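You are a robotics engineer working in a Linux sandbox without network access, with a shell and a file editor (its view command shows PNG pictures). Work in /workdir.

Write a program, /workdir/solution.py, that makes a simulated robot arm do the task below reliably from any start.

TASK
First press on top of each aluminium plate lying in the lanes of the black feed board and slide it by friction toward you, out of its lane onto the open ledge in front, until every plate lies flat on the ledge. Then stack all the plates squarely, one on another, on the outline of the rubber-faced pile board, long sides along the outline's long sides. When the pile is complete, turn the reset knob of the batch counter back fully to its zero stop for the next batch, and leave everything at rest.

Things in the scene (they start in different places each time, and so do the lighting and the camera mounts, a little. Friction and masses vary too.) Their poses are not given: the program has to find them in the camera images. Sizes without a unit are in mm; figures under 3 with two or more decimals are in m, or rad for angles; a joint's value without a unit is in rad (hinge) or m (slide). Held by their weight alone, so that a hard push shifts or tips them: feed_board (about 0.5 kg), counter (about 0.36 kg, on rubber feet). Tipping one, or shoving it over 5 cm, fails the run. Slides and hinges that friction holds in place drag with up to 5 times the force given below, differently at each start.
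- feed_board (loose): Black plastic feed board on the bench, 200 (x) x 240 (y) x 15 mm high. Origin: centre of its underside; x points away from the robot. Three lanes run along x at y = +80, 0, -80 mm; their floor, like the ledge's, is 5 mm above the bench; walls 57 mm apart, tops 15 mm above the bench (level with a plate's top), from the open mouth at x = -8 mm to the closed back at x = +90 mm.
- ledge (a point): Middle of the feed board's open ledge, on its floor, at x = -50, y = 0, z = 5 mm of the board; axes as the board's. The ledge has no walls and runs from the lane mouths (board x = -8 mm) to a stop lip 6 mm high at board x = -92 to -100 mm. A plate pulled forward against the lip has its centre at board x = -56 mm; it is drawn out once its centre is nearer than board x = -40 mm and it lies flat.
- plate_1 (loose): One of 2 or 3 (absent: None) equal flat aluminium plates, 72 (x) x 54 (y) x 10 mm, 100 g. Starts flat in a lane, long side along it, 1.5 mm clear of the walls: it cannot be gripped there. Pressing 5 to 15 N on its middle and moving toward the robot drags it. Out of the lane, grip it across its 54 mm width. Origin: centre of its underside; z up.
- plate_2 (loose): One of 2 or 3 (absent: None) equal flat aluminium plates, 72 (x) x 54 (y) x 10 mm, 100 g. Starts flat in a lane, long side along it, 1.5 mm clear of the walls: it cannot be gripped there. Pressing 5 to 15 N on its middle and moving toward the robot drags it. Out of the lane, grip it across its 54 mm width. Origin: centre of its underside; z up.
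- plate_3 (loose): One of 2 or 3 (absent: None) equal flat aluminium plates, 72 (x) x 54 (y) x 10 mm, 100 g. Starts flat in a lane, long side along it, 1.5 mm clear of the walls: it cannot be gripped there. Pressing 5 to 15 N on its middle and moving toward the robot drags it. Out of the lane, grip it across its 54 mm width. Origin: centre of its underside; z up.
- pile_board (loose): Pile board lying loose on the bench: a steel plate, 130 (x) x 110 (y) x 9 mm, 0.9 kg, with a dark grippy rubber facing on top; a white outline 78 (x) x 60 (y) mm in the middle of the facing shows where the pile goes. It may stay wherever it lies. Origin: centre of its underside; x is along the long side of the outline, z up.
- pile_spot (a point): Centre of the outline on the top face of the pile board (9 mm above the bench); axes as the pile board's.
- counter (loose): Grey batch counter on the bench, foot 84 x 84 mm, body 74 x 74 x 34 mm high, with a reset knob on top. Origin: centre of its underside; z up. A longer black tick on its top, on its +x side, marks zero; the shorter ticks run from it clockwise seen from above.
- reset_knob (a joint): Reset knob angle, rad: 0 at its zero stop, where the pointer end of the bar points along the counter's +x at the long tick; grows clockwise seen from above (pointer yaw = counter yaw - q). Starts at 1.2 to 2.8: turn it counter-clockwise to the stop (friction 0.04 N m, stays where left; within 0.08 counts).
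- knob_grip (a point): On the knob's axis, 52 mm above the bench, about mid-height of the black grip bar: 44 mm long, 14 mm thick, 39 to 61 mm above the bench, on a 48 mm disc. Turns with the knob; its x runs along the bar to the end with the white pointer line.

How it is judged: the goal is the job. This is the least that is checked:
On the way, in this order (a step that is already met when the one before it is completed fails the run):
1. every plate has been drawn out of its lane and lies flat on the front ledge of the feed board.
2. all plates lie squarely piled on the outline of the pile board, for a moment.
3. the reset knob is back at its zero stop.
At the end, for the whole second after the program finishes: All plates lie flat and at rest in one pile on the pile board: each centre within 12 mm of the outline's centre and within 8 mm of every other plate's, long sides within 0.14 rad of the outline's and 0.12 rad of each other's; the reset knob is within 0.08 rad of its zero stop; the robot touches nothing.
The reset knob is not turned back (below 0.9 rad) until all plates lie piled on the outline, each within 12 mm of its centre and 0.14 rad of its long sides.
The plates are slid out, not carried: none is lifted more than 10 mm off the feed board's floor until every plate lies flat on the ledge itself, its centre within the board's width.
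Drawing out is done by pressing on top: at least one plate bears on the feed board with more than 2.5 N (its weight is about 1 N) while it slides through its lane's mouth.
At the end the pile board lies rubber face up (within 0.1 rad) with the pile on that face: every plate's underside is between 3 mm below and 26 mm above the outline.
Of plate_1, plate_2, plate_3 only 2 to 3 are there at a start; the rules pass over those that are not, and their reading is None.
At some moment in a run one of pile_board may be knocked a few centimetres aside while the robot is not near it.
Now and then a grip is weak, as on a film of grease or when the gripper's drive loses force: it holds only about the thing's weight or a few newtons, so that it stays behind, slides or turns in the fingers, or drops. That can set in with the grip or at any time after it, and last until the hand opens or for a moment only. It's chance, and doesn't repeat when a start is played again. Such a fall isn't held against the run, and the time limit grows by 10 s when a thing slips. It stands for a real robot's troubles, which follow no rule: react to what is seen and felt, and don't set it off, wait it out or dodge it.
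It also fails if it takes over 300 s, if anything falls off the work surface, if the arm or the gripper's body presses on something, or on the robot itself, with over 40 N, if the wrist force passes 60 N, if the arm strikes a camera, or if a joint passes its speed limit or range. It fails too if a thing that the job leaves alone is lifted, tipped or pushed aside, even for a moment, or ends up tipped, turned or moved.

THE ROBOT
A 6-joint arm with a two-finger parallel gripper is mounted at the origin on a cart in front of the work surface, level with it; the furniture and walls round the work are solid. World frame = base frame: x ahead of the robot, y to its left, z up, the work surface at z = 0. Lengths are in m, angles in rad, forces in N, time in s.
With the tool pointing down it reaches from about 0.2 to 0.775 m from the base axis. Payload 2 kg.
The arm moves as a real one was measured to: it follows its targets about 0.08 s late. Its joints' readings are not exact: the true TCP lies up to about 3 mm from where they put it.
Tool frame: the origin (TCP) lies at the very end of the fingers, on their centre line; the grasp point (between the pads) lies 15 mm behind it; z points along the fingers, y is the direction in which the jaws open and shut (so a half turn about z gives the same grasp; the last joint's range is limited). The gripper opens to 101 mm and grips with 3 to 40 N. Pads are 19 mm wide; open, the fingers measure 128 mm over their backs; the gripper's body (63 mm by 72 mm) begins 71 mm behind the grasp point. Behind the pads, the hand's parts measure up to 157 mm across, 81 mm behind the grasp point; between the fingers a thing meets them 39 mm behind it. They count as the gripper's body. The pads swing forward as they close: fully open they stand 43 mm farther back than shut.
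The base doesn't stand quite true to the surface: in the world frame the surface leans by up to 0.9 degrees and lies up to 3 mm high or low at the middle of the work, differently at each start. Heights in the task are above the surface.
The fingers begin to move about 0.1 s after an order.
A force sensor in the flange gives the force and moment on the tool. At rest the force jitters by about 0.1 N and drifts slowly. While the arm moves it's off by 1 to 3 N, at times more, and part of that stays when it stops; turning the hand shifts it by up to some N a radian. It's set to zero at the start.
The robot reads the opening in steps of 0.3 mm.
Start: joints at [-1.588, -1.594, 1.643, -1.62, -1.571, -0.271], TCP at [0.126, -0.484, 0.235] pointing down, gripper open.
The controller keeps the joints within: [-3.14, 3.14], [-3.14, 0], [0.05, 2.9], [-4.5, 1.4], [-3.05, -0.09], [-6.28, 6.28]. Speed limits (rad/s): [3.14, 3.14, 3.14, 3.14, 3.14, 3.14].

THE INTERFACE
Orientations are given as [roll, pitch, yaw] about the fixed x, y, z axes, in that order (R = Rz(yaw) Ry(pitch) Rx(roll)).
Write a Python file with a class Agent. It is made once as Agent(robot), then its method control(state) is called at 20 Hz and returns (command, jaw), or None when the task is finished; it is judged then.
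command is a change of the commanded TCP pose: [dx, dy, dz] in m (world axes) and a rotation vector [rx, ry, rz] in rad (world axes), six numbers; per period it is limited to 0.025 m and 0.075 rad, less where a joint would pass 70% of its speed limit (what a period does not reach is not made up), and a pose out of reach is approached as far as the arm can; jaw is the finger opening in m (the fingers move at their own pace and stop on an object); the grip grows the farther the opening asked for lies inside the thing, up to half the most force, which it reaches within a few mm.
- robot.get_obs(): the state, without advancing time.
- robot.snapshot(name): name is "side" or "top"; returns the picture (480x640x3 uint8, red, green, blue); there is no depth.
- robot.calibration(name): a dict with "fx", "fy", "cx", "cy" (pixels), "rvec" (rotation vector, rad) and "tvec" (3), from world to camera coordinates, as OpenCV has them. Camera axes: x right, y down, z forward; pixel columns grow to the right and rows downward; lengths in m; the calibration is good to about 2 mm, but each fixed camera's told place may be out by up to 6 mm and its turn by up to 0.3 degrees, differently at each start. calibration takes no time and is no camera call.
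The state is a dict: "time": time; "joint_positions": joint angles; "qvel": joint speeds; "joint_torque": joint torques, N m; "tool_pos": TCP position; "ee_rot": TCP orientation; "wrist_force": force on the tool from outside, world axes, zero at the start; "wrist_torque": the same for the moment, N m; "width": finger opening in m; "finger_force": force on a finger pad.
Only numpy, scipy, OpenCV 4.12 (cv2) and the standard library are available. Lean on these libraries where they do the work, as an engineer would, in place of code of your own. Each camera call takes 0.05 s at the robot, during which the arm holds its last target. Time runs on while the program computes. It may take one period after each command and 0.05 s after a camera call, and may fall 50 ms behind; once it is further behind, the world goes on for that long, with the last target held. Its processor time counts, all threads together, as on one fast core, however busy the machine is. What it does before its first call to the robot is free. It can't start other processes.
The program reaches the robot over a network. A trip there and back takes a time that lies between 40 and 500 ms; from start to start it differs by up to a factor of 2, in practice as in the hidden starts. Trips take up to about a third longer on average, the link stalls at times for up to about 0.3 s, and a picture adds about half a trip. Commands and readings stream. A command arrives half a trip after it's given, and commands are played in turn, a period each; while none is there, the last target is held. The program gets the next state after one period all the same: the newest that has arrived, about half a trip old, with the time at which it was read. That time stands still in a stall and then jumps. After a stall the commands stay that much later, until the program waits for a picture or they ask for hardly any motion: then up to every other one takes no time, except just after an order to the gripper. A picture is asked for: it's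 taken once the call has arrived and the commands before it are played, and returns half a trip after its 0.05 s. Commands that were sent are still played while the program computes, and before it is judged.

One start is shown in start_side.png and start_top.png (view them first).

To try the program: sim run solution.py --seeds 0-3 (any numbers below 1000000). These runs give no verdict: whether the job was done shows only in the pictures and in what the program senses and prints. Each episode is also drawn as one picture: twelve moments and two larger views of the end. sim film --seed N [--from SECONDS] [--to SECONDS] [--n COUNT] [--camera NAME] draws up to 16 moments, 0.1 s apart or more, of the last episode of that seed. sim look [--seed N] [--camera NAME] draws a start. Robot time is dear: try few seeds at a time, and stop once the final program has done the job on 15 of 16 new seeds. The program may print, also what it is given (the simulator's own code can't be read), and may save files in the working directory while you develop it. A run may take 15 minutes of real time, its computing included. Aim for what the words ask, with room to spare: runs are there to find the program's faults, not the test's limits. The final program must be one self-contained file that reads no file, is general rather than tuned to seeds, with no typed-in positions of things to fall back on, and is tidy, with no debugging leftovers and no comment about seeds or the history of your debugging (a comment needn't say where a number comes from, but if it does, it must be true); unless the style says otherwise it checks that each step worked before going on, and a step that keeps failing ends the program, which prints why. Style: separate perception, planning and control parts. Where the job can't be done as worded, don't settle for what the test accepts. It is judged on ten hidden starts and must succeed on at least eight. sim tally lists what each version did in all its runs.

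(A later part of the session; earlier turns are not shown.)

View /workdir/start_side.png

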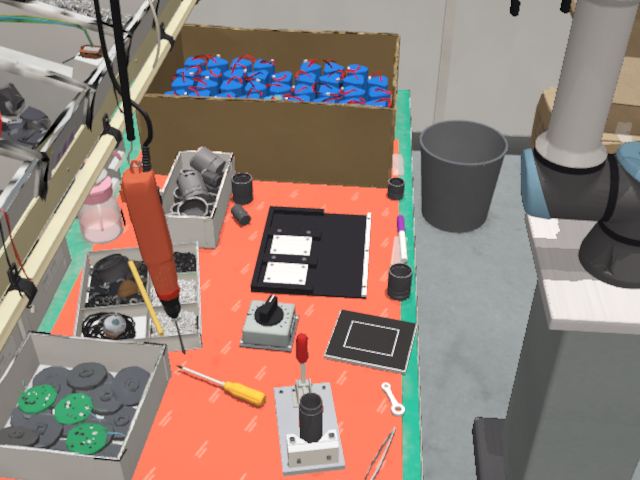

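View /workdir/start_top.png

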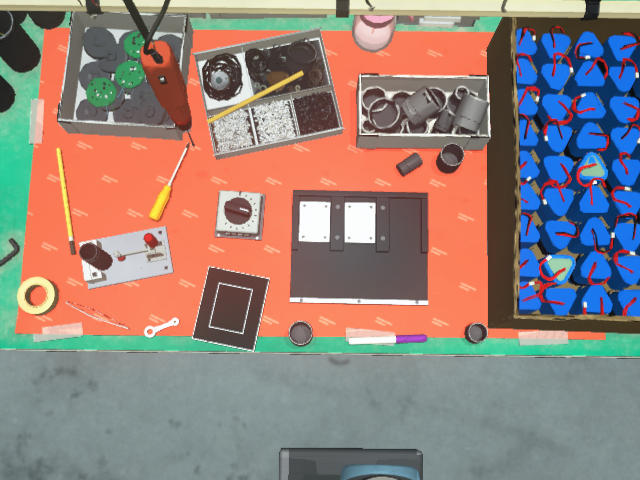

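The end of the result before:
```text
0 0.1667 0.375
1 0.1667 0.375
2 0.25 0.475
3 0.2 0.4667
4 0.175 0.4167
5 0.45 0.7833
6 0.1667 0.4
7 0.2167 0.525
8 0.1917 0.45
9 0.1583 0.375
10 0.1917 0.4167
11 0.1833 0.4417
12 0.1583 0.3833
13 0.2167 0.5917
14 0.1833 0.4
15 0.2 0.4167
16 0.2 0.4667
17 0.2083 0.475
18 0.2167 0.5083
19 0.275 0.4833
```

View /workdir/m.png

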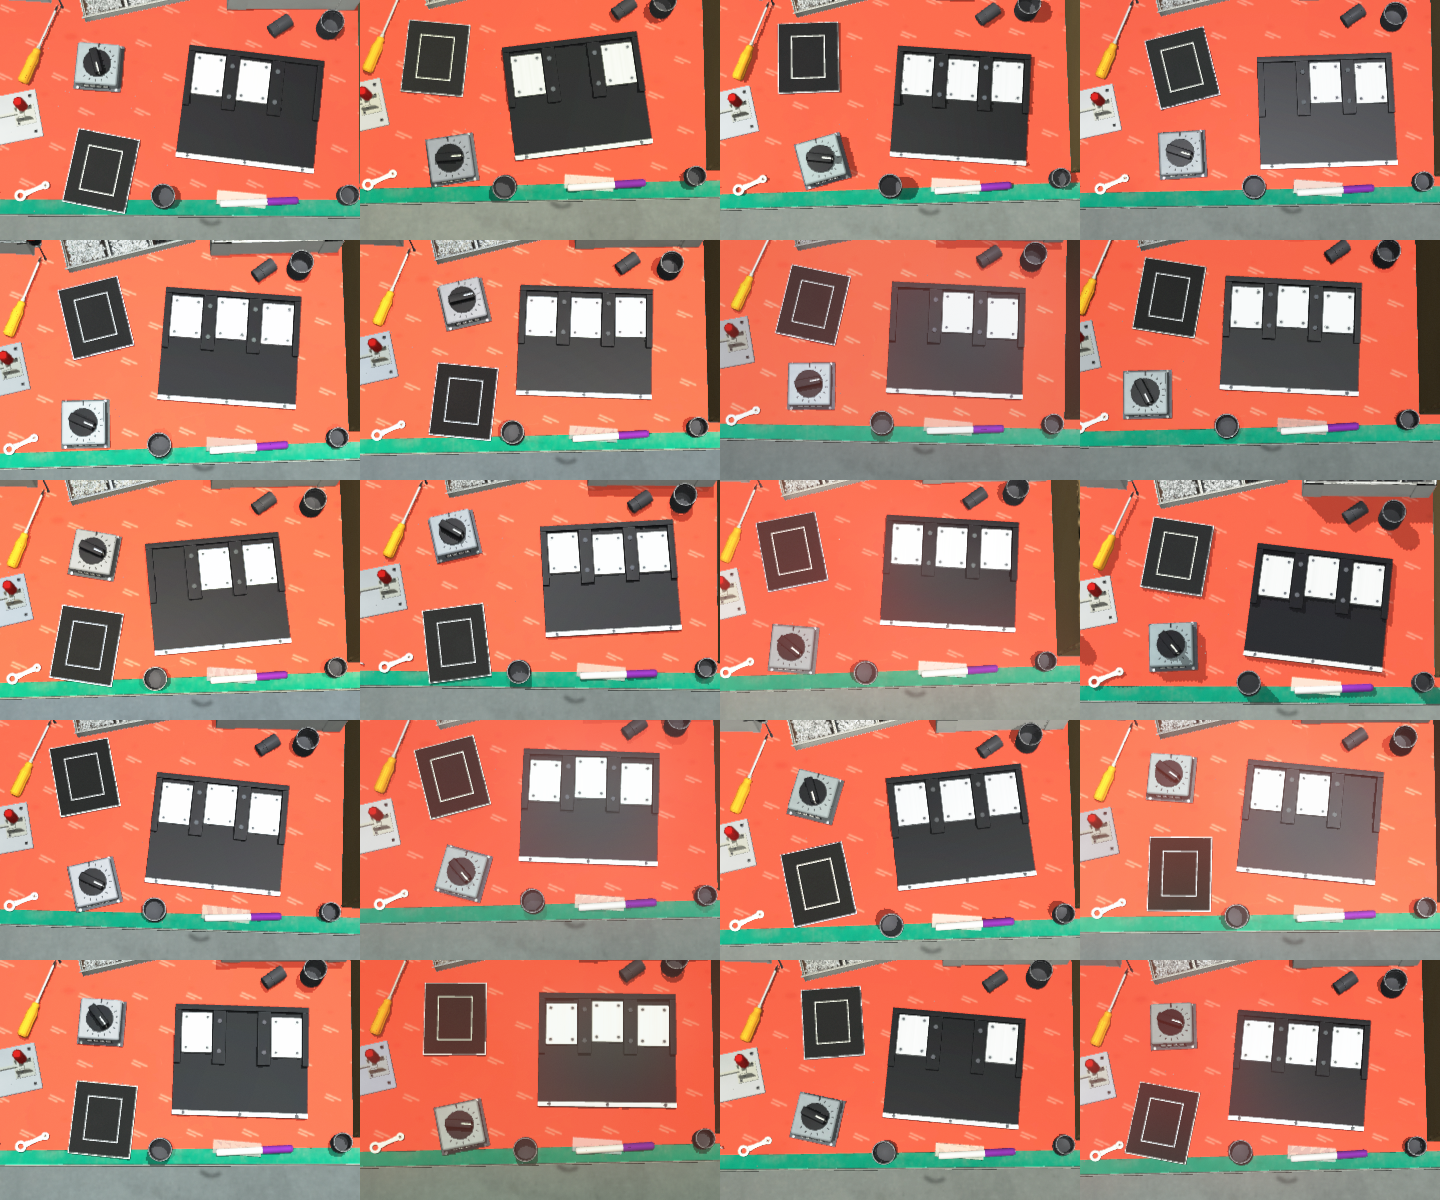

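```bash
cd /workdir; cat > u.py <<'E'
import numpy as np, cv2, json
def load(s):
    c=json.load(open(f'data/s{s}.json'))
    return {n:(cv2.imread(f'data/s{s}_{n}.png'),c[n]) for n in c}
def proj(c,P):
    R=cv2.Rodrigues(np.array(c['rvec']))[0]; q=P@R.T+np.array(c['tvec'])
    return np.stack([c['fx']*q[...,0]/q[...,2]+c['cx'],c['fy']*q[...,1]/q[...,2]+c['cy']],-1)
def rect(im,c,z,x0=.33,x1=.73,y0=-.25,y1=.35,r=.0005):
    X,Y=np.meshgrid(np.arange(x1,x0,-r),np.arange(y1,y0,-r),indexing='ij')
    uv=proj(c,np.stack([X,Y,0*X+z],-1)).astype(np.float32)
    return cv2.remap(im,uv[...,0],uv[...,1],cv2.INTER_CUBIC)
E
python3 - <<'E'
from u import *
for s in (0,15):
    d=load(s)
    for n in d:
        c=d[n][1];R=cv2.Rodrigues(np.array(c['rvec']))[0];print(n,-R.T@np.array(c['tvec']))
    cv2.imwrite(f'r{s}.png',np.vstack([rect(*d[n],0.015) for n in d]))
E
```

View /workdir/r0.png

View /workdir/r15.png

```text
top [0.32001115 0.08951083 1.35922868]
side [0.44430398 1.11475322 0.88082878]
top [0.29592621 0.05748984 1.34576461]
side [0.4742182  1.09503209 0.89619588]
```

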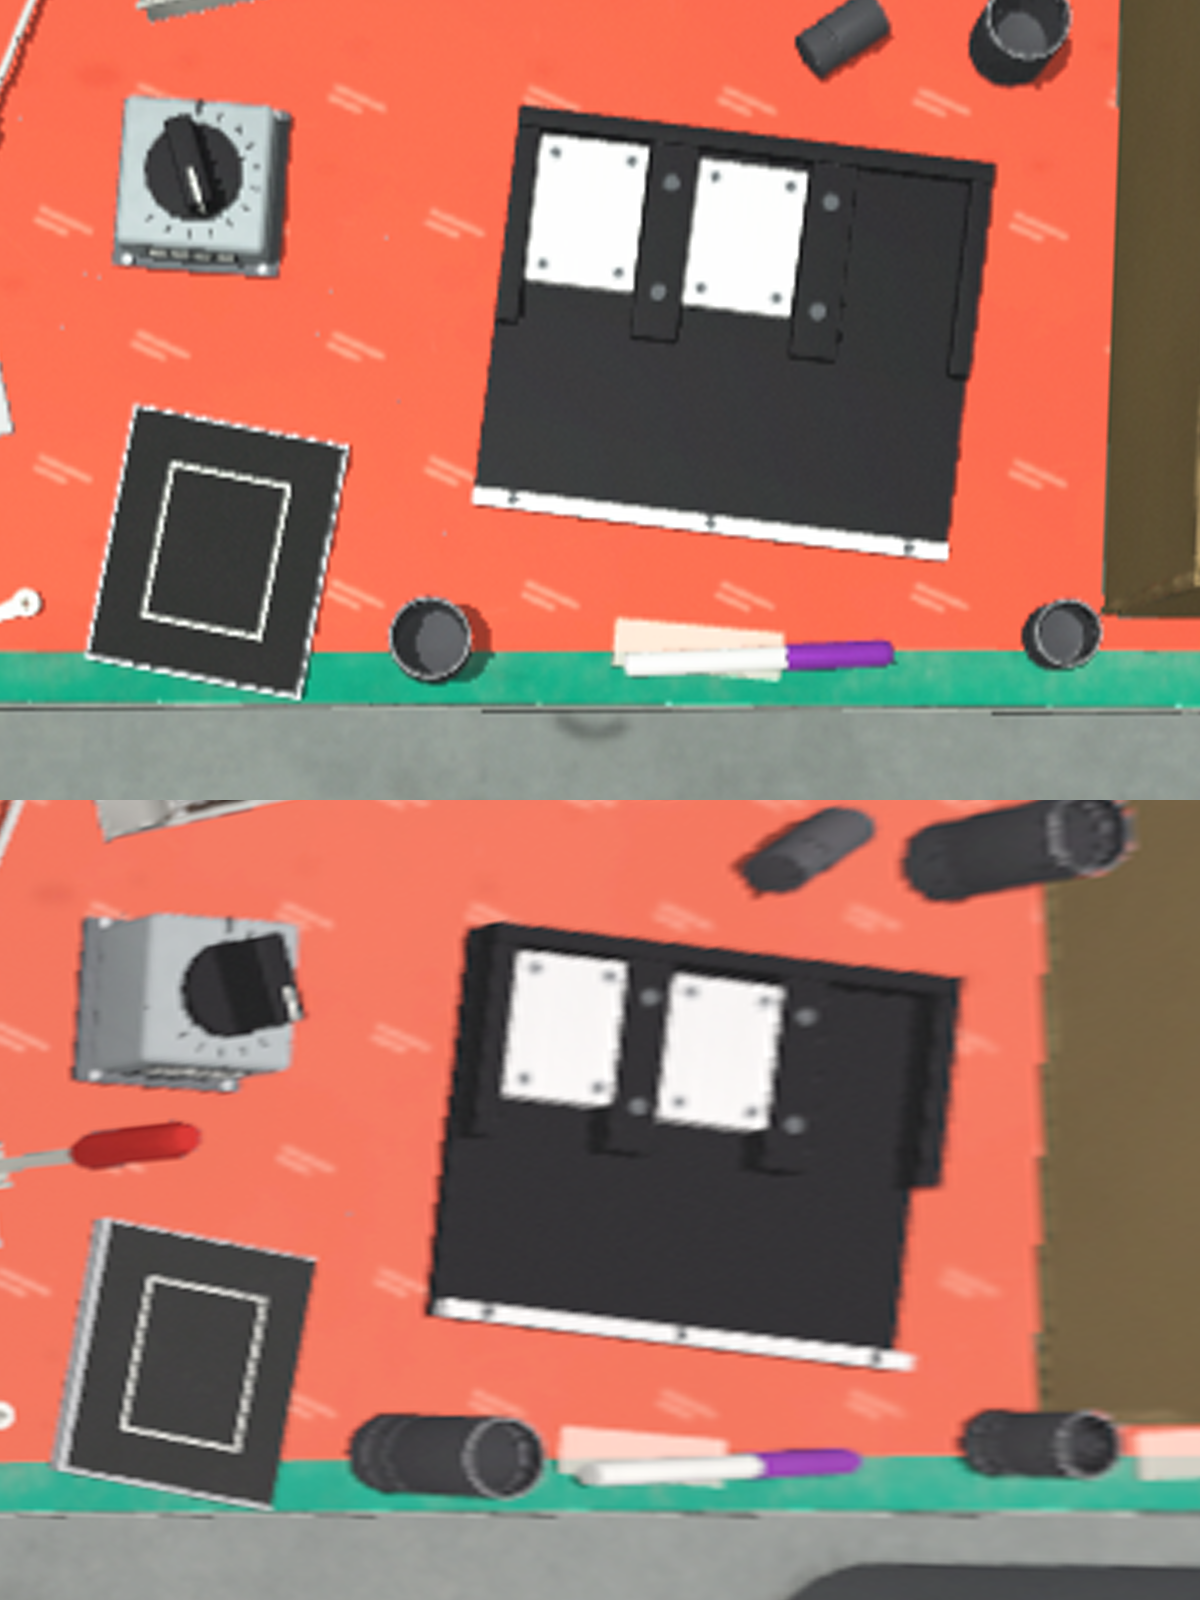

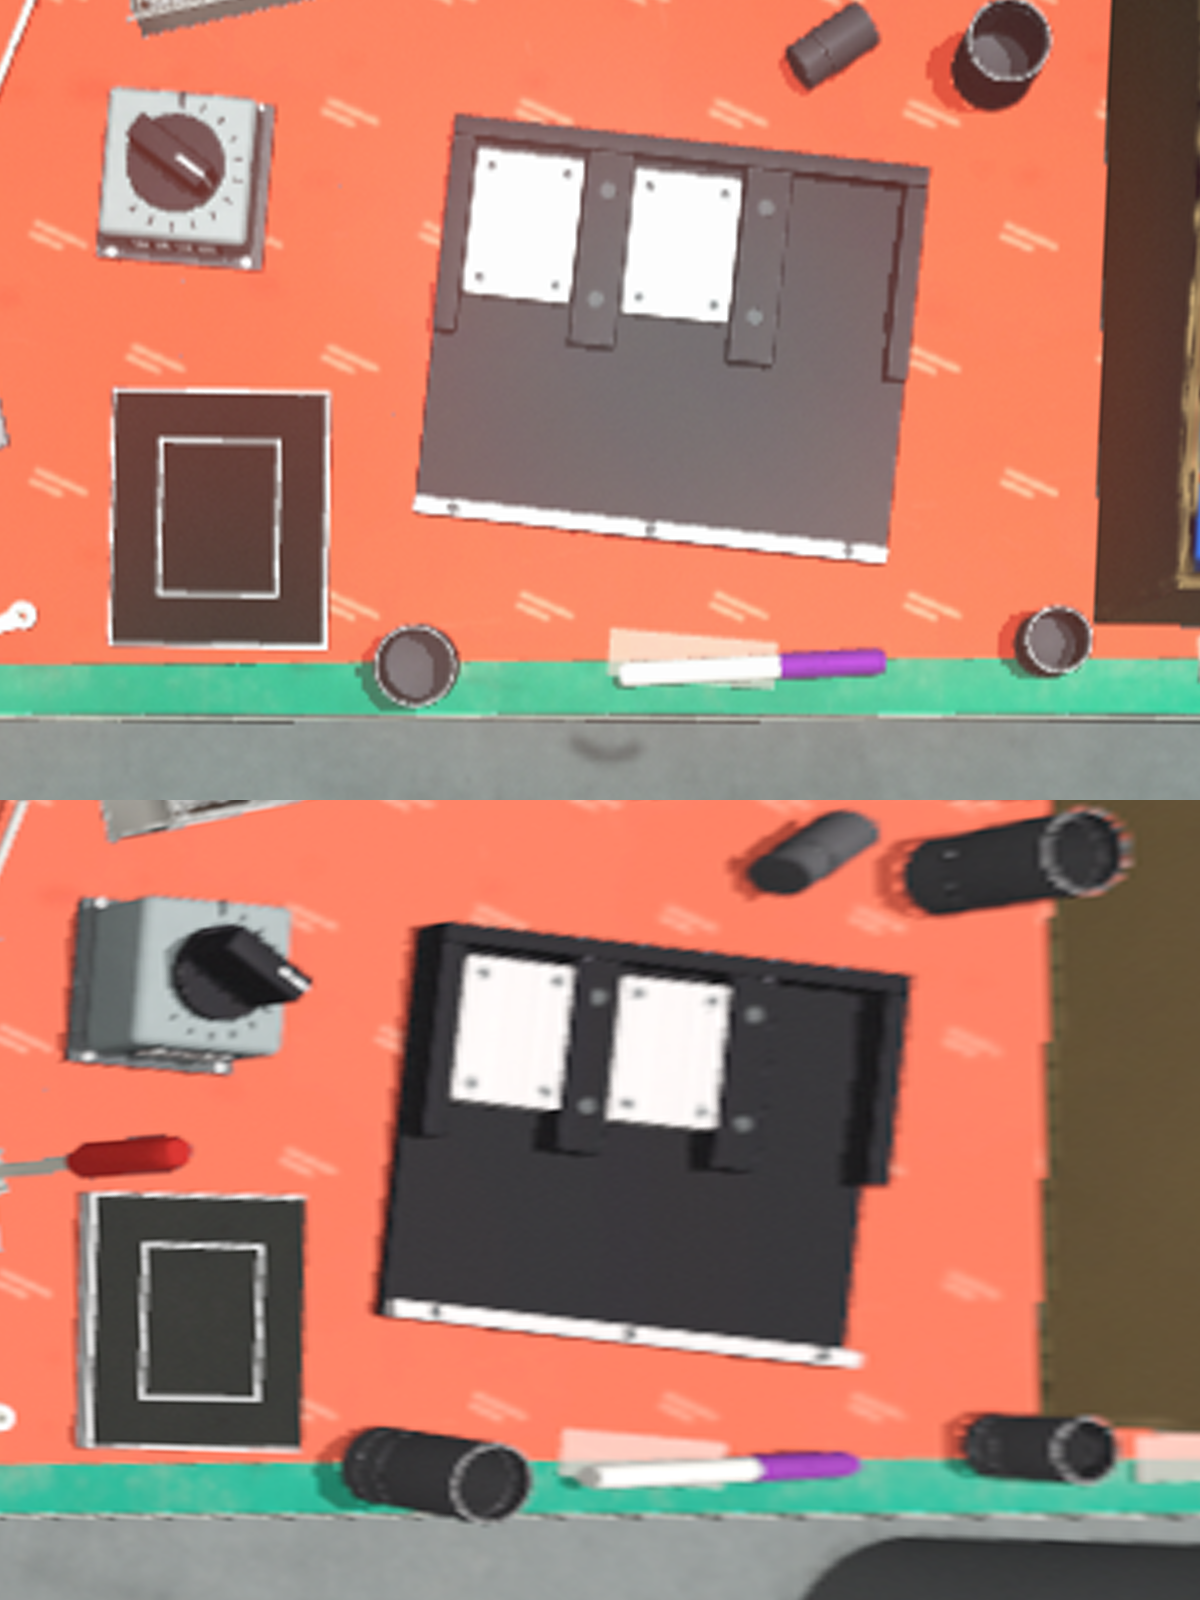

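```bash
cd /workdir; python3 - <<'E'
from u import *
d=load(0)
cv2.imwrite('z.png',np.hstack([cv2.resize(d['top'][0][20:340,60:380],None,fx=3,fy=3,interpolation=cv2.INTER_CUBIC),cv2.resize(d['side'][0][140:460,110:430],None,fx=3,fy=3,interpolation=cv2.INTER_CUBIC)]))
E
cat > e1.py <<'E'
import numpy as np, cv2, json, pickle
from scipy.spatial.transform import Rotation as Ro
class Agent:
    def __init__(s, robot):
        s.r=robot; s.st=robot.get_obs(); s.p=s.st['tool_pos'].copy(); s.yaw=s.st['ee_rot'][2]; s.jaw=0.0; s.log=[]; s.g=s.run(); s.tag=''; s.ims={}
    def control(s,st):
        s.st=st; s.log.append((s.tag,s.p.copy(),s.yaw,s.jaw,dict(st)))
        try: return next(s.g)
        except StopIteration:
            pickle.dump((s.log,s.ims,{n:s.r.calibration(n) for n in('top','side')}),open('/workdir/e1.pk','wb')); return None
    def step(s,p,yaw):
        c=np.r_[p-s.p,0,0,yaw-s.yaw]; s.p=np.array(p,float); s.yaw=yaw; return c,s.jaw
    def move(s,p,yaw,v=.25):
        p=np.array(p);p0=s.p.copy();y0=s.yaw
        n=int(max(np.linalg.norm(p-p0)/v,abs(yaw-y0)/.9,.2)*1.5*20)+1
        for i in range(1,n+1):
            u=i/n;u=u*u*(3-2*u); yield s.step(p0+(p-p0)*u,y0+(yaw-y0)*u)
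    def wait(s,t):
        for i in range(int(t*20)): yield s.step(s.p,s.yaw)
    def snap(s,k):
        s.ims[k]=({n:s.r.snapshot(n) for n in('top','side')},s.r.get_obs())
    def touch(s,v=.005,f=4):
        yield from s.wait(.6)
        f0=s.st['wrist_force'][2]
        while s.st['wrist_force'][2]-f0<f and s.p[2]>-.05: yield s.step(s.p-[0,0,v/20],s.yaw)
        yield from s.wait(1)
        print(s.tag,s.p,s.st['tool_pos'],s.st['wrist_force'],f0,s.st['width'])
    def run(s):
        yield from s.move([.3,-.1,.2],-.12)
        yield from s.wait(.5); s.snap('park')
        yield from s.move([.6115,-.0225,.03],-.12)
        yield from s.wait(.5); s.snap('hover')
        s.tag='plate'; yield from s.touch(); s.snap('touch')
        s.tag='up'
        for i in range(6):
            yield s.step(s.p+[0,0,.0003],s.yaw); yield from s.wait(.5)
        s.tag='mv'
        yield from s.move([.6115,-.0225,.03],-.12)
        yield from s.move([.6115,-.0225,.03],-.12+np.pi/2)
        yield from s.wait(.5); s.snap('hover90')
        yield from s.move([.51,-.01,.03],-.12)
        for w,z in((0,.015),(.03,.013),(.054,.007),(.068,.002),(.08,-.005)):
            s.jaw=w; s.tag='jaw';yield from s.wait(.8)
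            yield from s.move([.51,-.01,z+.004],-.12)
            s.tag=f'w{w}'; yield from s.touch(); s.snap(s.tag)
            s.tag='mv';yield from s.move(s.p+[0,0,.005],-.12)
E
sim run e1.py --seeds 0
```

View /workdir/z.png

```text
seed 0: ran (53.94 s)
  peaks (forces smoothed over 0.04 s; joint_speed as a share of its limit): {'wrist_N': 44.93, 'joint_speed': 0.28}
  printed:
    plate [ 0.6115  -0.0225   0.01725] [ 0.61196703 -0.02258945  0.01820064] [-10.26232541  -2.43622558  13.14028725] -0.15514218075273797 0.0
    w0 [ 0.51    -0.01     0.00575] [ 0.5107317  -0.01017671  0.00761489] [-22.95440561   0.82226386  42.27811232] -0.04961003985604656 0.0
    w0.03 [ 0.51    -0.01     0.00325] [ 0.51053256 -0.01006138  0.00469508] [-19.98313952  -0.64077002  33.72575079] -0.3738451301566523 0.030104000000000002
    w0.054 [ 0.51  -0.01  -0.002] [ 0.51026315 -0.01005031 -0.00108206] [-15.85561318  -2.28926779  22.60469208] -0.5825100091177433 0.054244
    w0.068 [ 0.51    -0.01    -0.00775] [ 0.51041056 -0.01004152 -0.00662131] [-17.85109509  -2.51399964  27.06616203] -0.43462953337928045 0.06816
    w0.08 [ 0.51  -0.01  -0.014] [ 0.51032367 -0.01002418 -0.01305829] [-16.50432074  -2.37104374  23.13985962] -0.42384663426616853 0.080088
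seed 0 drawn, picture: /workdir/pics/film_23_0.png
1 run
```

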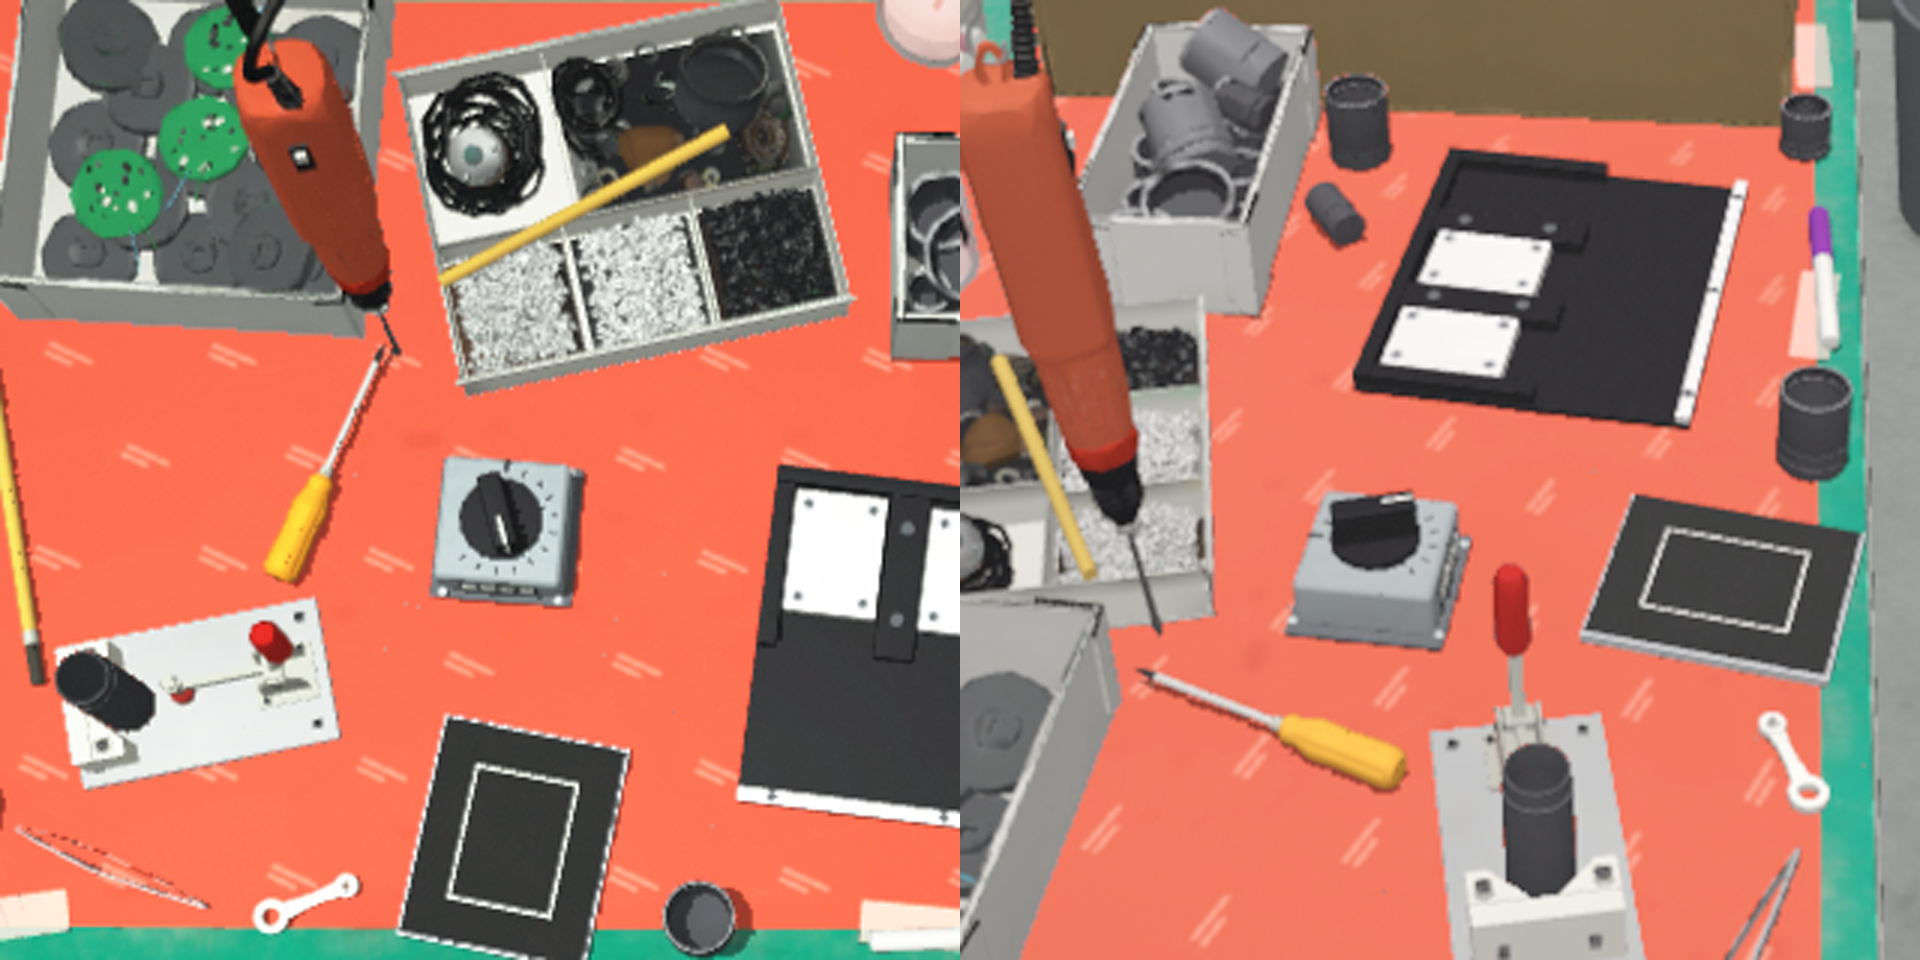

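```bash
cd /workdir; python3 -c "import matplotlib" ; python3 - <<'E'
from u import *
import pickle
np.set_printoptions(precision=4,suppress=True,linewidth=200)
d=load(0)
def tri(a,b):
    P=[]
    for n in('top','side'):
        c=d[n][1];K=np.array([[c['fx'],0,c['cx']],[0,c['fy'],c['cy']],[0,0,1]]);P.append(K@np.c_[cv2.Rodrigues(np.array(c['rvec']))[0],c['tvec']])
    X=cv2.triangulatePoints(P[0],P[1],np.array([a[0]/3+60,a[1]/3+20]),np.array([(b[0]-960)/3+110,b[1]/3+140]));return (X[:3]/X[3]).ravel()
print('tip',tri((398,352),(1160,633)),'nose',tri((370,295),(1118,490)),'top',tri((285,70),(1000,90)),'clamp',tri((265,635),(1510,572)))
log,ims,cal=pickle.load(open('e1.pk','rb'))
for t in('plate','up','w0'):
    L=[l for l in log if l[0]==t]
    for l in (L[-36:-10] if t!='up' else L[::5]): s=l[4];print(t,round(s['time'],3),l[1]*1000,s['tool_pos']*1000,s['wrist_force'].round(2),s['wrist_torque'].round(3))
print([ (round(l[4]['time'],2),round(l[4]['width'],4)) for l in log[:30]])
for l in log[:130:4]: s=l[4];print(round(s['time'],3),l[1]*1000,s['tool_pos']*1000,s['wrist_force'].round(2),s['wrist_torque'].round(3))
o=[]
for k in('hover','touch','hover90','w0','w0.054','w0.08'):
    im,st=ims[k]; uv=proj(cal['side'],st['tool_pos']); u,v=uv.astype(int)
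    c=cv2.resize(im['side'][v-90:v+30,u-50:u+50,::-1],None,fx=6,fy=6,interpolation=cv2.INTER_CUBIC); cv2.circle(c,(int((uv[0]-u+50.5)*6),int((uv[1]-v+90.5)*6)),3,(0,255,0),-1);o.append(c)
cv2.imwrite('z.png',np.vstack([np.hstack(o[:3]),np.hstack(o[3:])]))
cv2.imwrite('m.png',np.vstack([np.hstack([ims[k][0][n][...,::-1] for n in('top','side')]) for k in('park','touch')]))
E
```

View /workdir/z.png

View /workdir/m.png

```text
tip [0.7384 0.3152 0.02  ] nose [0.7435 0.3153 0.1177] top [0.7671 0.3151 0.3485] clamp [0.5495 0.3644 0.1243]
plate 9.042 [611.5 -22.5  21. ] [611.4947 -22.5021  22.0426] [-6.66 -2.81  0.42] [-0.1    0.219  0.062]
plate 9.092 [611.5  -22.5   20.75] [611.4931 -22.4943  21.7894] [-6.94 -2.82  0.46] [-0.093  0.228  0.038]
plate 9.133 [611.5 -22.5  20.5] [611.4971 -22.4953  21.5846] [-6.65 -2.75  0.39] [-0.099  0.218  0.057]
plate 9.192 [611.5  -22.5   20.25] [611.4939 -22.4945  21.2947] [-6.6  -3.09  0.54] [-0.091  0.22   0.058]
plate 9.25 [611.5 -22.5  20. ] [611.4951 -22.4948  21.0028] [-6.62 -2.7   0.63] [-0.082  0.223  0.049]
plate 9.3 [611.5  -22.5   19.75] [611.4966 -22.4952  20.7509] [-6.43 -2.82  0.54] [-0.079  0.212  0.03 ]
plate 9.342 [611.5 -22.5  19.5] [611.5001 -22.4961  20.5463] [-6.12 -2.49  0.45] [-0.087  0.186  0.046]
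plate 9.383 [611.5  -22.5   19.25] [611.4935 -22.4944  20.3352] [-6.08 -2.37  0.26] [-0.069  0.19   0.043]
plate 9.433 [611.5 -22.5  19. ] [611.4944 -22.502   20.0834] [-6.39 -2.72  0.41] [-0.073  0.22   0.045]
plate 9.45 [611.5  -22.5   18.75] [611.4919 -22.494   19.9963] [-6.44 -2.59  0.28] [-0.082  0.221  0.037]
plate 9.542 [611.5 -22.5  18.5] [611.4937 -22.4945  19.546 ] [-6.18 -2.73 -0.09] [-0.09   0.218  0.051]
plate 9.592 [611.5  -22.5   18.25] [611.4942 -22.502   19.2944] [-6.23 -2.76  0.36] [-0.084  0.204  0.054]
plate 9.65 [611.5 -22.5  18. ] [611.4909 -22.4937  19.0216] [-6.42 -3.19  0.48] [-0.104  0.223  0.035]
plate 9.675 [611.5  -22.5   17.75] [611.4952 -22.4948  18.907 ] [-6.54 -3.28  0.47] [-0.099  0.203  0.048]
plate 9.742 [611.5 -22.5  17.5] [611.4983 -22.4956  18.5868] [-6.73 -2.93  0.26] [-0.105  0.216  0.036]
plate 9.792 [611.5  -22.5   17.25] [611.5115 -22.495   18.3588] [-8.04 -2.54  4.27] [0.053 0.684 0.069]
plate 9.833 [611.5  -22.5   17.25] [611.5842 -22.5067  18.3152] [-8.17 -2.76  6.31] [0.079 0.791 0.053]
plate 9.892 [611.5  -22.5   17.25] [611.713  -22.5332  18.2661] [-9.38 -2.72  9.4 ] [0.135 1.086 0.036]
plate 9.942 [611.5  -22.5   17.25] [611.8239 -22.5592  18.225 ] [-9.71 -2.27 12.11] [0.194 1.344 0.056]
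plate 9.992 [611.5  -22.5   17.25] [611.927  -22.5789  18.2043] [-10.35  -2.34  13.7 ] [0.222 1.448 0.059]
plate 10.042 [611.5  -22.5   17.25] [611.9632 -22.5885  18.2059] [-10.47  -2.42  13.57] [0.219 1.452 0.045]
plate 10.1 [611.5  -22.5   17.25] [611.9746 -22.5956  18.2099] [-10.32  -2.53  13.42] [0.205 1.42  0.028]
plate 10.142 [611.5  -22.5   17.25] [611.9694 -22.5901  18.2047] [-10.44  -2.31  13.32] [0.208 1.417 0.046]
plate 10.192 [611.5  -22.5   17.25] [611.9687 -22.5899  18.2078] [-9.98 -2.2  13.4 ] [0.218 1.435 0.052]
plate 10.25 [611.5  -22.5   17.25] [611.9677 -22.5938  18.2078] [-10.41  -2.44  13.46] [0.221 1.431 0.061]
plate 10.3 [611.5  -22.5   17.25] [611.9677 -22.5938  18.2078] [-10.2   -2.53  13.36] [0.206 1.435 0.044]
up 11.3 [611.5  -22.5   17.55] [611.967  -22.5895  18.2006] [-10.12  -2.39  13.3 ] [0.202 1.425 0.059]
up 11.55 [611.5  -22.5   17.55] [611.9537 -22.5883  18.2679] [-7.62 -2.49  8.73] [0.074 0.645 0.023]
up 11.808 [611.5  -22.5   17.55] [611.9512 -22.5877  18.2604] [-7.91 -2.68  8.74] [0.07  0.678 0.037]
up 12.042 [611.5  -22.5   17.85] [611.9305 -22.5929  18.3264] [-5.86 -3.18  4.41] [-0.1   -0.003  0.031]
up 12.3 [611.5  -22.5   17.85] [611.9266 -22.5911  18.321 ] [-5.9  -2.98  4.39] [-0.073 -0.026  0.018]
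up 12.55 [611.5  -22.5   18.15] [611.9093 -22.5906  18.3589] [-5.47 -3.15  3.11] [-0.117 -0.128  0.035]
up 12.808 [611.5  -22.5   18.15] [611.7415 -22.5547  18.3866] [-5.35 -2.54  2.1 ] [-0.118 -0.037  0.05 ]
up 13.042 [611.5  -22.5   18.45] [611.7353 -22.5531  18.3814] [-5.65 -2.86  2.26] [-0.118 -0.04   0.041]
up 13.3 [611.5  -22.5   18.45] [611.496  -22.4951  18.457 ] [-6.47 -3.04 -0.09] [-0.106  0.199  0.048]
up 13.55 [611.5  -22.5   18.75] [611.4958 -22.5024  18.457 ] [-6.44 -2.9   0.26] [-0.084  0.207  0.048]
up 13.8 [611.5  -22.5   18.75] [611.5024 -22.5041  18.7537] [-6.43 -2.87  0.11] [-0.101  0.233  0.056]
up 14.058 [611.5  -22.5   19.05] [611.4946 -22.5021  18.7513] [-6.32 -2.71  0.15] [-0.092  0.204  0.049]
up 14.3 [611.5  -22.5   19.05] [611.4984 -22.5031  19.024 ] [-6.31 -2.55  0.15] [-0.093  0.204  0.03 ]
up 14.558 [611.5  -22.5   19.05] [611.4888 -22.5005  19.0475] [-6.42 -2.92  0.3 ] [-0.112  0.205  0.041]
w0 24.825 [510.  -10.    9.5] [509.9941 -10.      11.5494] [-6.56 -2.1   0.07] [-0.072  0.21   0.055]
w0 24.875 [510.   -10.     9.25] [509.9871  -9.9979  11.2893] [-6.75 -2.17  0.34] [-0.071  0.217  0.057]
w0 24.933 [510. -10.   9.] [509.9916  -9.9992  11.0027] [-6.68 -2.04  0.25] [-0.074  0.228  0.043]
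w0 24.983 [510.   -10.     8.75] [509.9925  -9.9995  10.7536] [-6.49 -2.5   0.42] [-0.085  0.207  0.057]
w0 25.033 [510.  -10.    8.5] [509.9906  -9.9989  10.5007] [-6.24 -2.35  0.13] [-0.079  0.209  0.05 ]
w0 25.092 [510.   -10.     8.25] [509.9928  -9.9996  10.2084] [-6.37 -2.28 -0.09] [-0.08   0.2    0.069]
w0 25.125 [510. -10.   8.] [509.9901  -9.9988  10.0459] [-6.37 -2.58  0.17] [-0.092  0.206  0.04 ]
w0 25.183 [510.   -10.     7.75] [509.992   -9.9993   9.7537] [-6.49 -2.54 -0.01] [-0.084  0.211  0.043]
w0 25.233 [510.  -10.    7.5] [509.996  -10.0005   9.506 ] [-6.26 -2.84  0.12] [-0.081  0.221  0.049]
w0 25.283 [510.   -10.     7.25] [509.9894  -9.9986   9.2521] [-6.47 -2.8   0.42] [-0.085  0.216  0.055]
w0 25.342 [510. -10.   7.] [509.9906  -9.999    8.9601] [-6.69 -2.24  0.17] [-0.077  0.218  0.057]
w0 25.383 [510.   -10.     6.75] [509.9871  -9.9979   8.7487] [-6.35 -2.42  0.02] [-0.089  0.197  0.025]
w0 25.425 [510.  -10.    6.5] [509.9891  -9.9985   8.5443] [-6.26 -2.44 -0.09] [-0.095  0.208  0.052]
w0 25.492 [510.   -10.     6.25] [509.9912  -9.9991   8.2093] [-5.97 -2.18  0.46] [-0.072  0.214  0.046]
w0 25.525 [510. -10.   6.] [509.9897  -9.9987   8.0423] [-6.46 -2.4   1.53] [-0.039  0.262  0.051]
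w0 25.575 [510.   -10.     5.75] [510.0284  -9.9977   7.9339] [-10.58  -1.58  10.14] [0.296 1.59  0.072]
w0 25.642 [510.   -10.     5.75] [510.0561  -9.9959   7.8682] [-14.2   -0.7   17.27] [0.54  2.776 0.089]
w0 25.683 [510.   -10.     5.75] [510.07   -10.0085   7.8238] [-16.48  -0.38  21.82] [0.705 3.517 0.079]
w0 25.742 [510.   -10.     5.75] [510.1    -10.0136   7.7725] [-17.67  -0.04  26.76] [0.799 3.966 0.093]
w0 25.775 [510.   -10.     5.75] [510.2395 -10.0442   7.7555] [-17.91  -0.01  28.4 ] [0.803 4.036 0.085]
w0 25.825 [510.   -10.     5.75] [510.367  -10.0776   7.7083] [-19.83   0.07  32.79] [0.938 4.584 0.096]
w0 25.892 [510.   -10.     5.75] [510.5255 -10.1242   7.6574] [-21.56   0.73  38.51] [1.094 5.212 0.088]
w0 25.933 [510.   -10.     5.75] [510.6111 -10.1453   7.6162] [-22.52   0.51  42.09] [1.162 5.615 0.086]
w0 25.983 [510.   -10.     5.75] [510.7024 -10.1701   7.6146] [-22.9    0.9   43.07] [1.187 5.676 0.111]
w0 26.042 [510.   -10.     5.75] [510.7355 -10.1736   7.6189] [-22.8    0.65  42.77] [1.181 5.644 0.079]
w0 26.075 [510.   -10.     5.75] [510.7365 -10.174    7.6164] [-22.58   0.72  42.45] [1.163 5.627 0.095]
[(0.0, 0.1008), (0.0, 0.1008), (0.04, 0.1008), (0.09, 0.1008), (0.13, 0.1008), (0.19, 0.0997), (0.24, 0.0966), (0.27, 0.0946), (0.33, 0.0883), (0.38, 0.0829), (0.44, 0.0753), (0.49, 0.0682), (0.53, 0.0616), (0.58, 0.0531), (0.64, 0.0426), (0.68, 0.0366), (0.72, 0.0324), (0.8, 0.0216), (0.84, 0.0165), (0.89, 0.0099), (0.95, 0.0026), (0.98, 0.0003), (1.03, 0.0), (1.09, -0.0), (1.13, -0.0), (1.19, -0.0), (1.24, -0.0), (1.27, -0.0), (1.35, -0.0), (1.38, -0.0)]
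0.0 [ 125.549  -483.9739  234.9939] [ 125.549  -483.9739  234.9939] [0. 0. 0.] [-0.    -0.001  0.001]
0.133 [ 128.6001 -477.2584  234.3818] [ 125.6143 -483.8804  234.9827] [-0.19 -0.35  0.05] [-0.044  0.004  0.008]
0.333 [ 137.0799 -458.5939  232.6808] [ 128.4451 -477.5328  234.3247] [-1.07 -0.52  0.07] [-0.061  0.039 -0.017]
0.533 [ 149.9786 -430.2035  230.0934] [ 135.4483 -462.1593  232.9479] [-1.05  0.12 -1.25] [-0.052  0.051 -0.017]
0.717 [ 166.286  -394.3103  226.8223] [ 146.4795 -437.9505  230.778 ] [-1.85 -0.67 -0.61] [-0.025  0.06   0.02 ]
0.95 [ 184.9921 -353.1372  223.0699] [ 164.9246 -397.4515  227.1299] [-2.6  -1.22 -0.74] [-0.038  0.09   0.005]
1.133 [ 205.087  -308.9075  219.039 ] [ 181.8656 -360.2448  223.7612] [-2.2   0.43 -0.55] [-0.028  0.119  0.004]
1.35 [ 225.5607 -263.8441  214.9321] [ 203.5147 -312.6936  219.4387] [-3.99  0.16 -1.61] [-0.025  0.13   0.015]
1.55 [ 245.4031 -220.1701  210.9518] [ 223.9948 -267.6766  215.3373] [-4.32  0.01 -0.01] [-0.009  0.148  0.03 ]
1.75 [ 263.6043 -180.1085  207.3008] [ 243.909  -223.8621  211.3311] [-4.98 -0.21 -0.86] [-0.004  0.154  0.04 ]
1.942 [ 279.1542 -145.8826  204.1816] [ 261.5192 -185.0466  207.7886] [-4.24 -1.48 -0.5 ] [-0.009  0.176  0.021]
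2.15 [ 291.0428 -119.7152  201.7968] [ 277.9976 -148.7147  204.4972] [-6.53 -1.21 -0.65] [-0.04  0.19  0.03]
2.342 [ 298.2601 -103.8296  200.349 ] [ 289.7299 -122.727   202.0694] [-5.64 -1.69 -0.58] [-0.056  0.183  0.049]
2.55 [ 300. -100.  200.] [ 297.7346 -104.9755  200.4656] [-6.26 -2.59 -0.3 ] [-0.043  0.192  0.034]
2.742 [ 300. -100.  200.] [ 299.957  -100.0483  200.0183] [-6.56 -2.87 -0.66] [-0.097  0.213  0.056]
2.942 [ 300. -100.  200.] [299.9991 -99.9903 199.998 ] [-6.34 -2.94 -0.36] [-0.1    0.21   0.041]
3.617 [304.1468 -98.9683 197.7369] [299.997  -99.9978 199.9945] [-6.65 -2.91 -0.32] [-0.105  0.225  0.056]
3.825 [321.1436 -94.7396 188.461 ] [304.5389 -98.9632 197.6318] [-6.66 -3.    0.22] [-0.104  0.278  0.032]
4.017 [348.6719 -87.8906 173.4375] [320.4955 -95.0397 188.9549] [-7.42 -1.6   0.49] [-0.1    0.266  0.059]
4.217 [383.9233 -79.1202 154.1991] [347.5615 -88.3388 174.2128] [-6.23 -3.46  0.9 ] [-0.092  0.23   0.048]
4.417 [424.0895 -69.127  132.2786] [382.4591 -79.6592 155.1801] [-7.64 -2.08  0.27] [-0.085  0.265  0.04 ]
4.617 [466.362  -58.6098 109.2085] [422.3926 -69.7111 133.392 ] [-6.97 -3.16 -0.01] [-0.097  0.253  0.059]
4.825 [507.9324 -48.2672  86.5216] [466.3127 -58.7562 109.39  ] [-6.43 -2.62 -0.81] [-0.098  0.223  0.054]
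5.025 [545.9923 -38.7981  65.7506] [507.8072 -48.3987  86.7004] [-6.2  -2.89 -0.11] [-0.069  0.219  0.044]
5.217 [577.7332 -30.901   48.4281] [543.6279 -39.4155  66.9907] [-5.84 -3.52  0.43] [-0.093  0.229  0.029]
5.425 [600.3468 -25.2749  36.0868] [576.3064 -31.28    49.1847] [-6.77 -2.68 -0.51] [-0.097  0.171  0.048]
5.617 [611.0246 -22.6183  30.2594] [598.5299 -25.7024  36.9566] [-6.93 -2.22  0.12] [-0.09   0.171  0.057]
5.817 [611.5 -22.5  30. ] [610.2553 -22.7737  30.5696] [-6.25 -2.3  -0.16] [-0.061  0.174  0.059]
6.017 [611.5 -22.5  30. ] [611.4784 -22.483   29.9477] [-6.54 -2.42 -0.05] [-0.075  0.215  0.053]
6.683 [611.5 -22.5  30. ] [611.4932 -22.5017  29.996 ] [-6.25 -2.63 -0.22] [-0.092  0.222  0.053]
6.892 [611.5 -22.5  30. ] [611.5032 -22.5044  30.0025] [-6.39 -2.71  0.2 ] [-0.094  0.223  0.043]
7.083 [611.5 -22.5  30. ] [611.4994 -22.5033  30.0013] [-6.23 -2.54 -0.33] [-0.087  0.23   0.051]
7.292 [611.5  -22.5   29.75] [611.4971 -22.5027  29.9972] [-6.6  -2.21 -0.29] [-0.073  0.206  0.046]
Traceback (most recent call last):
  File "<string>", line 1, in <module>
    import matplotlib
ModuleNotFoundError: No module named 'matplotlib'
```

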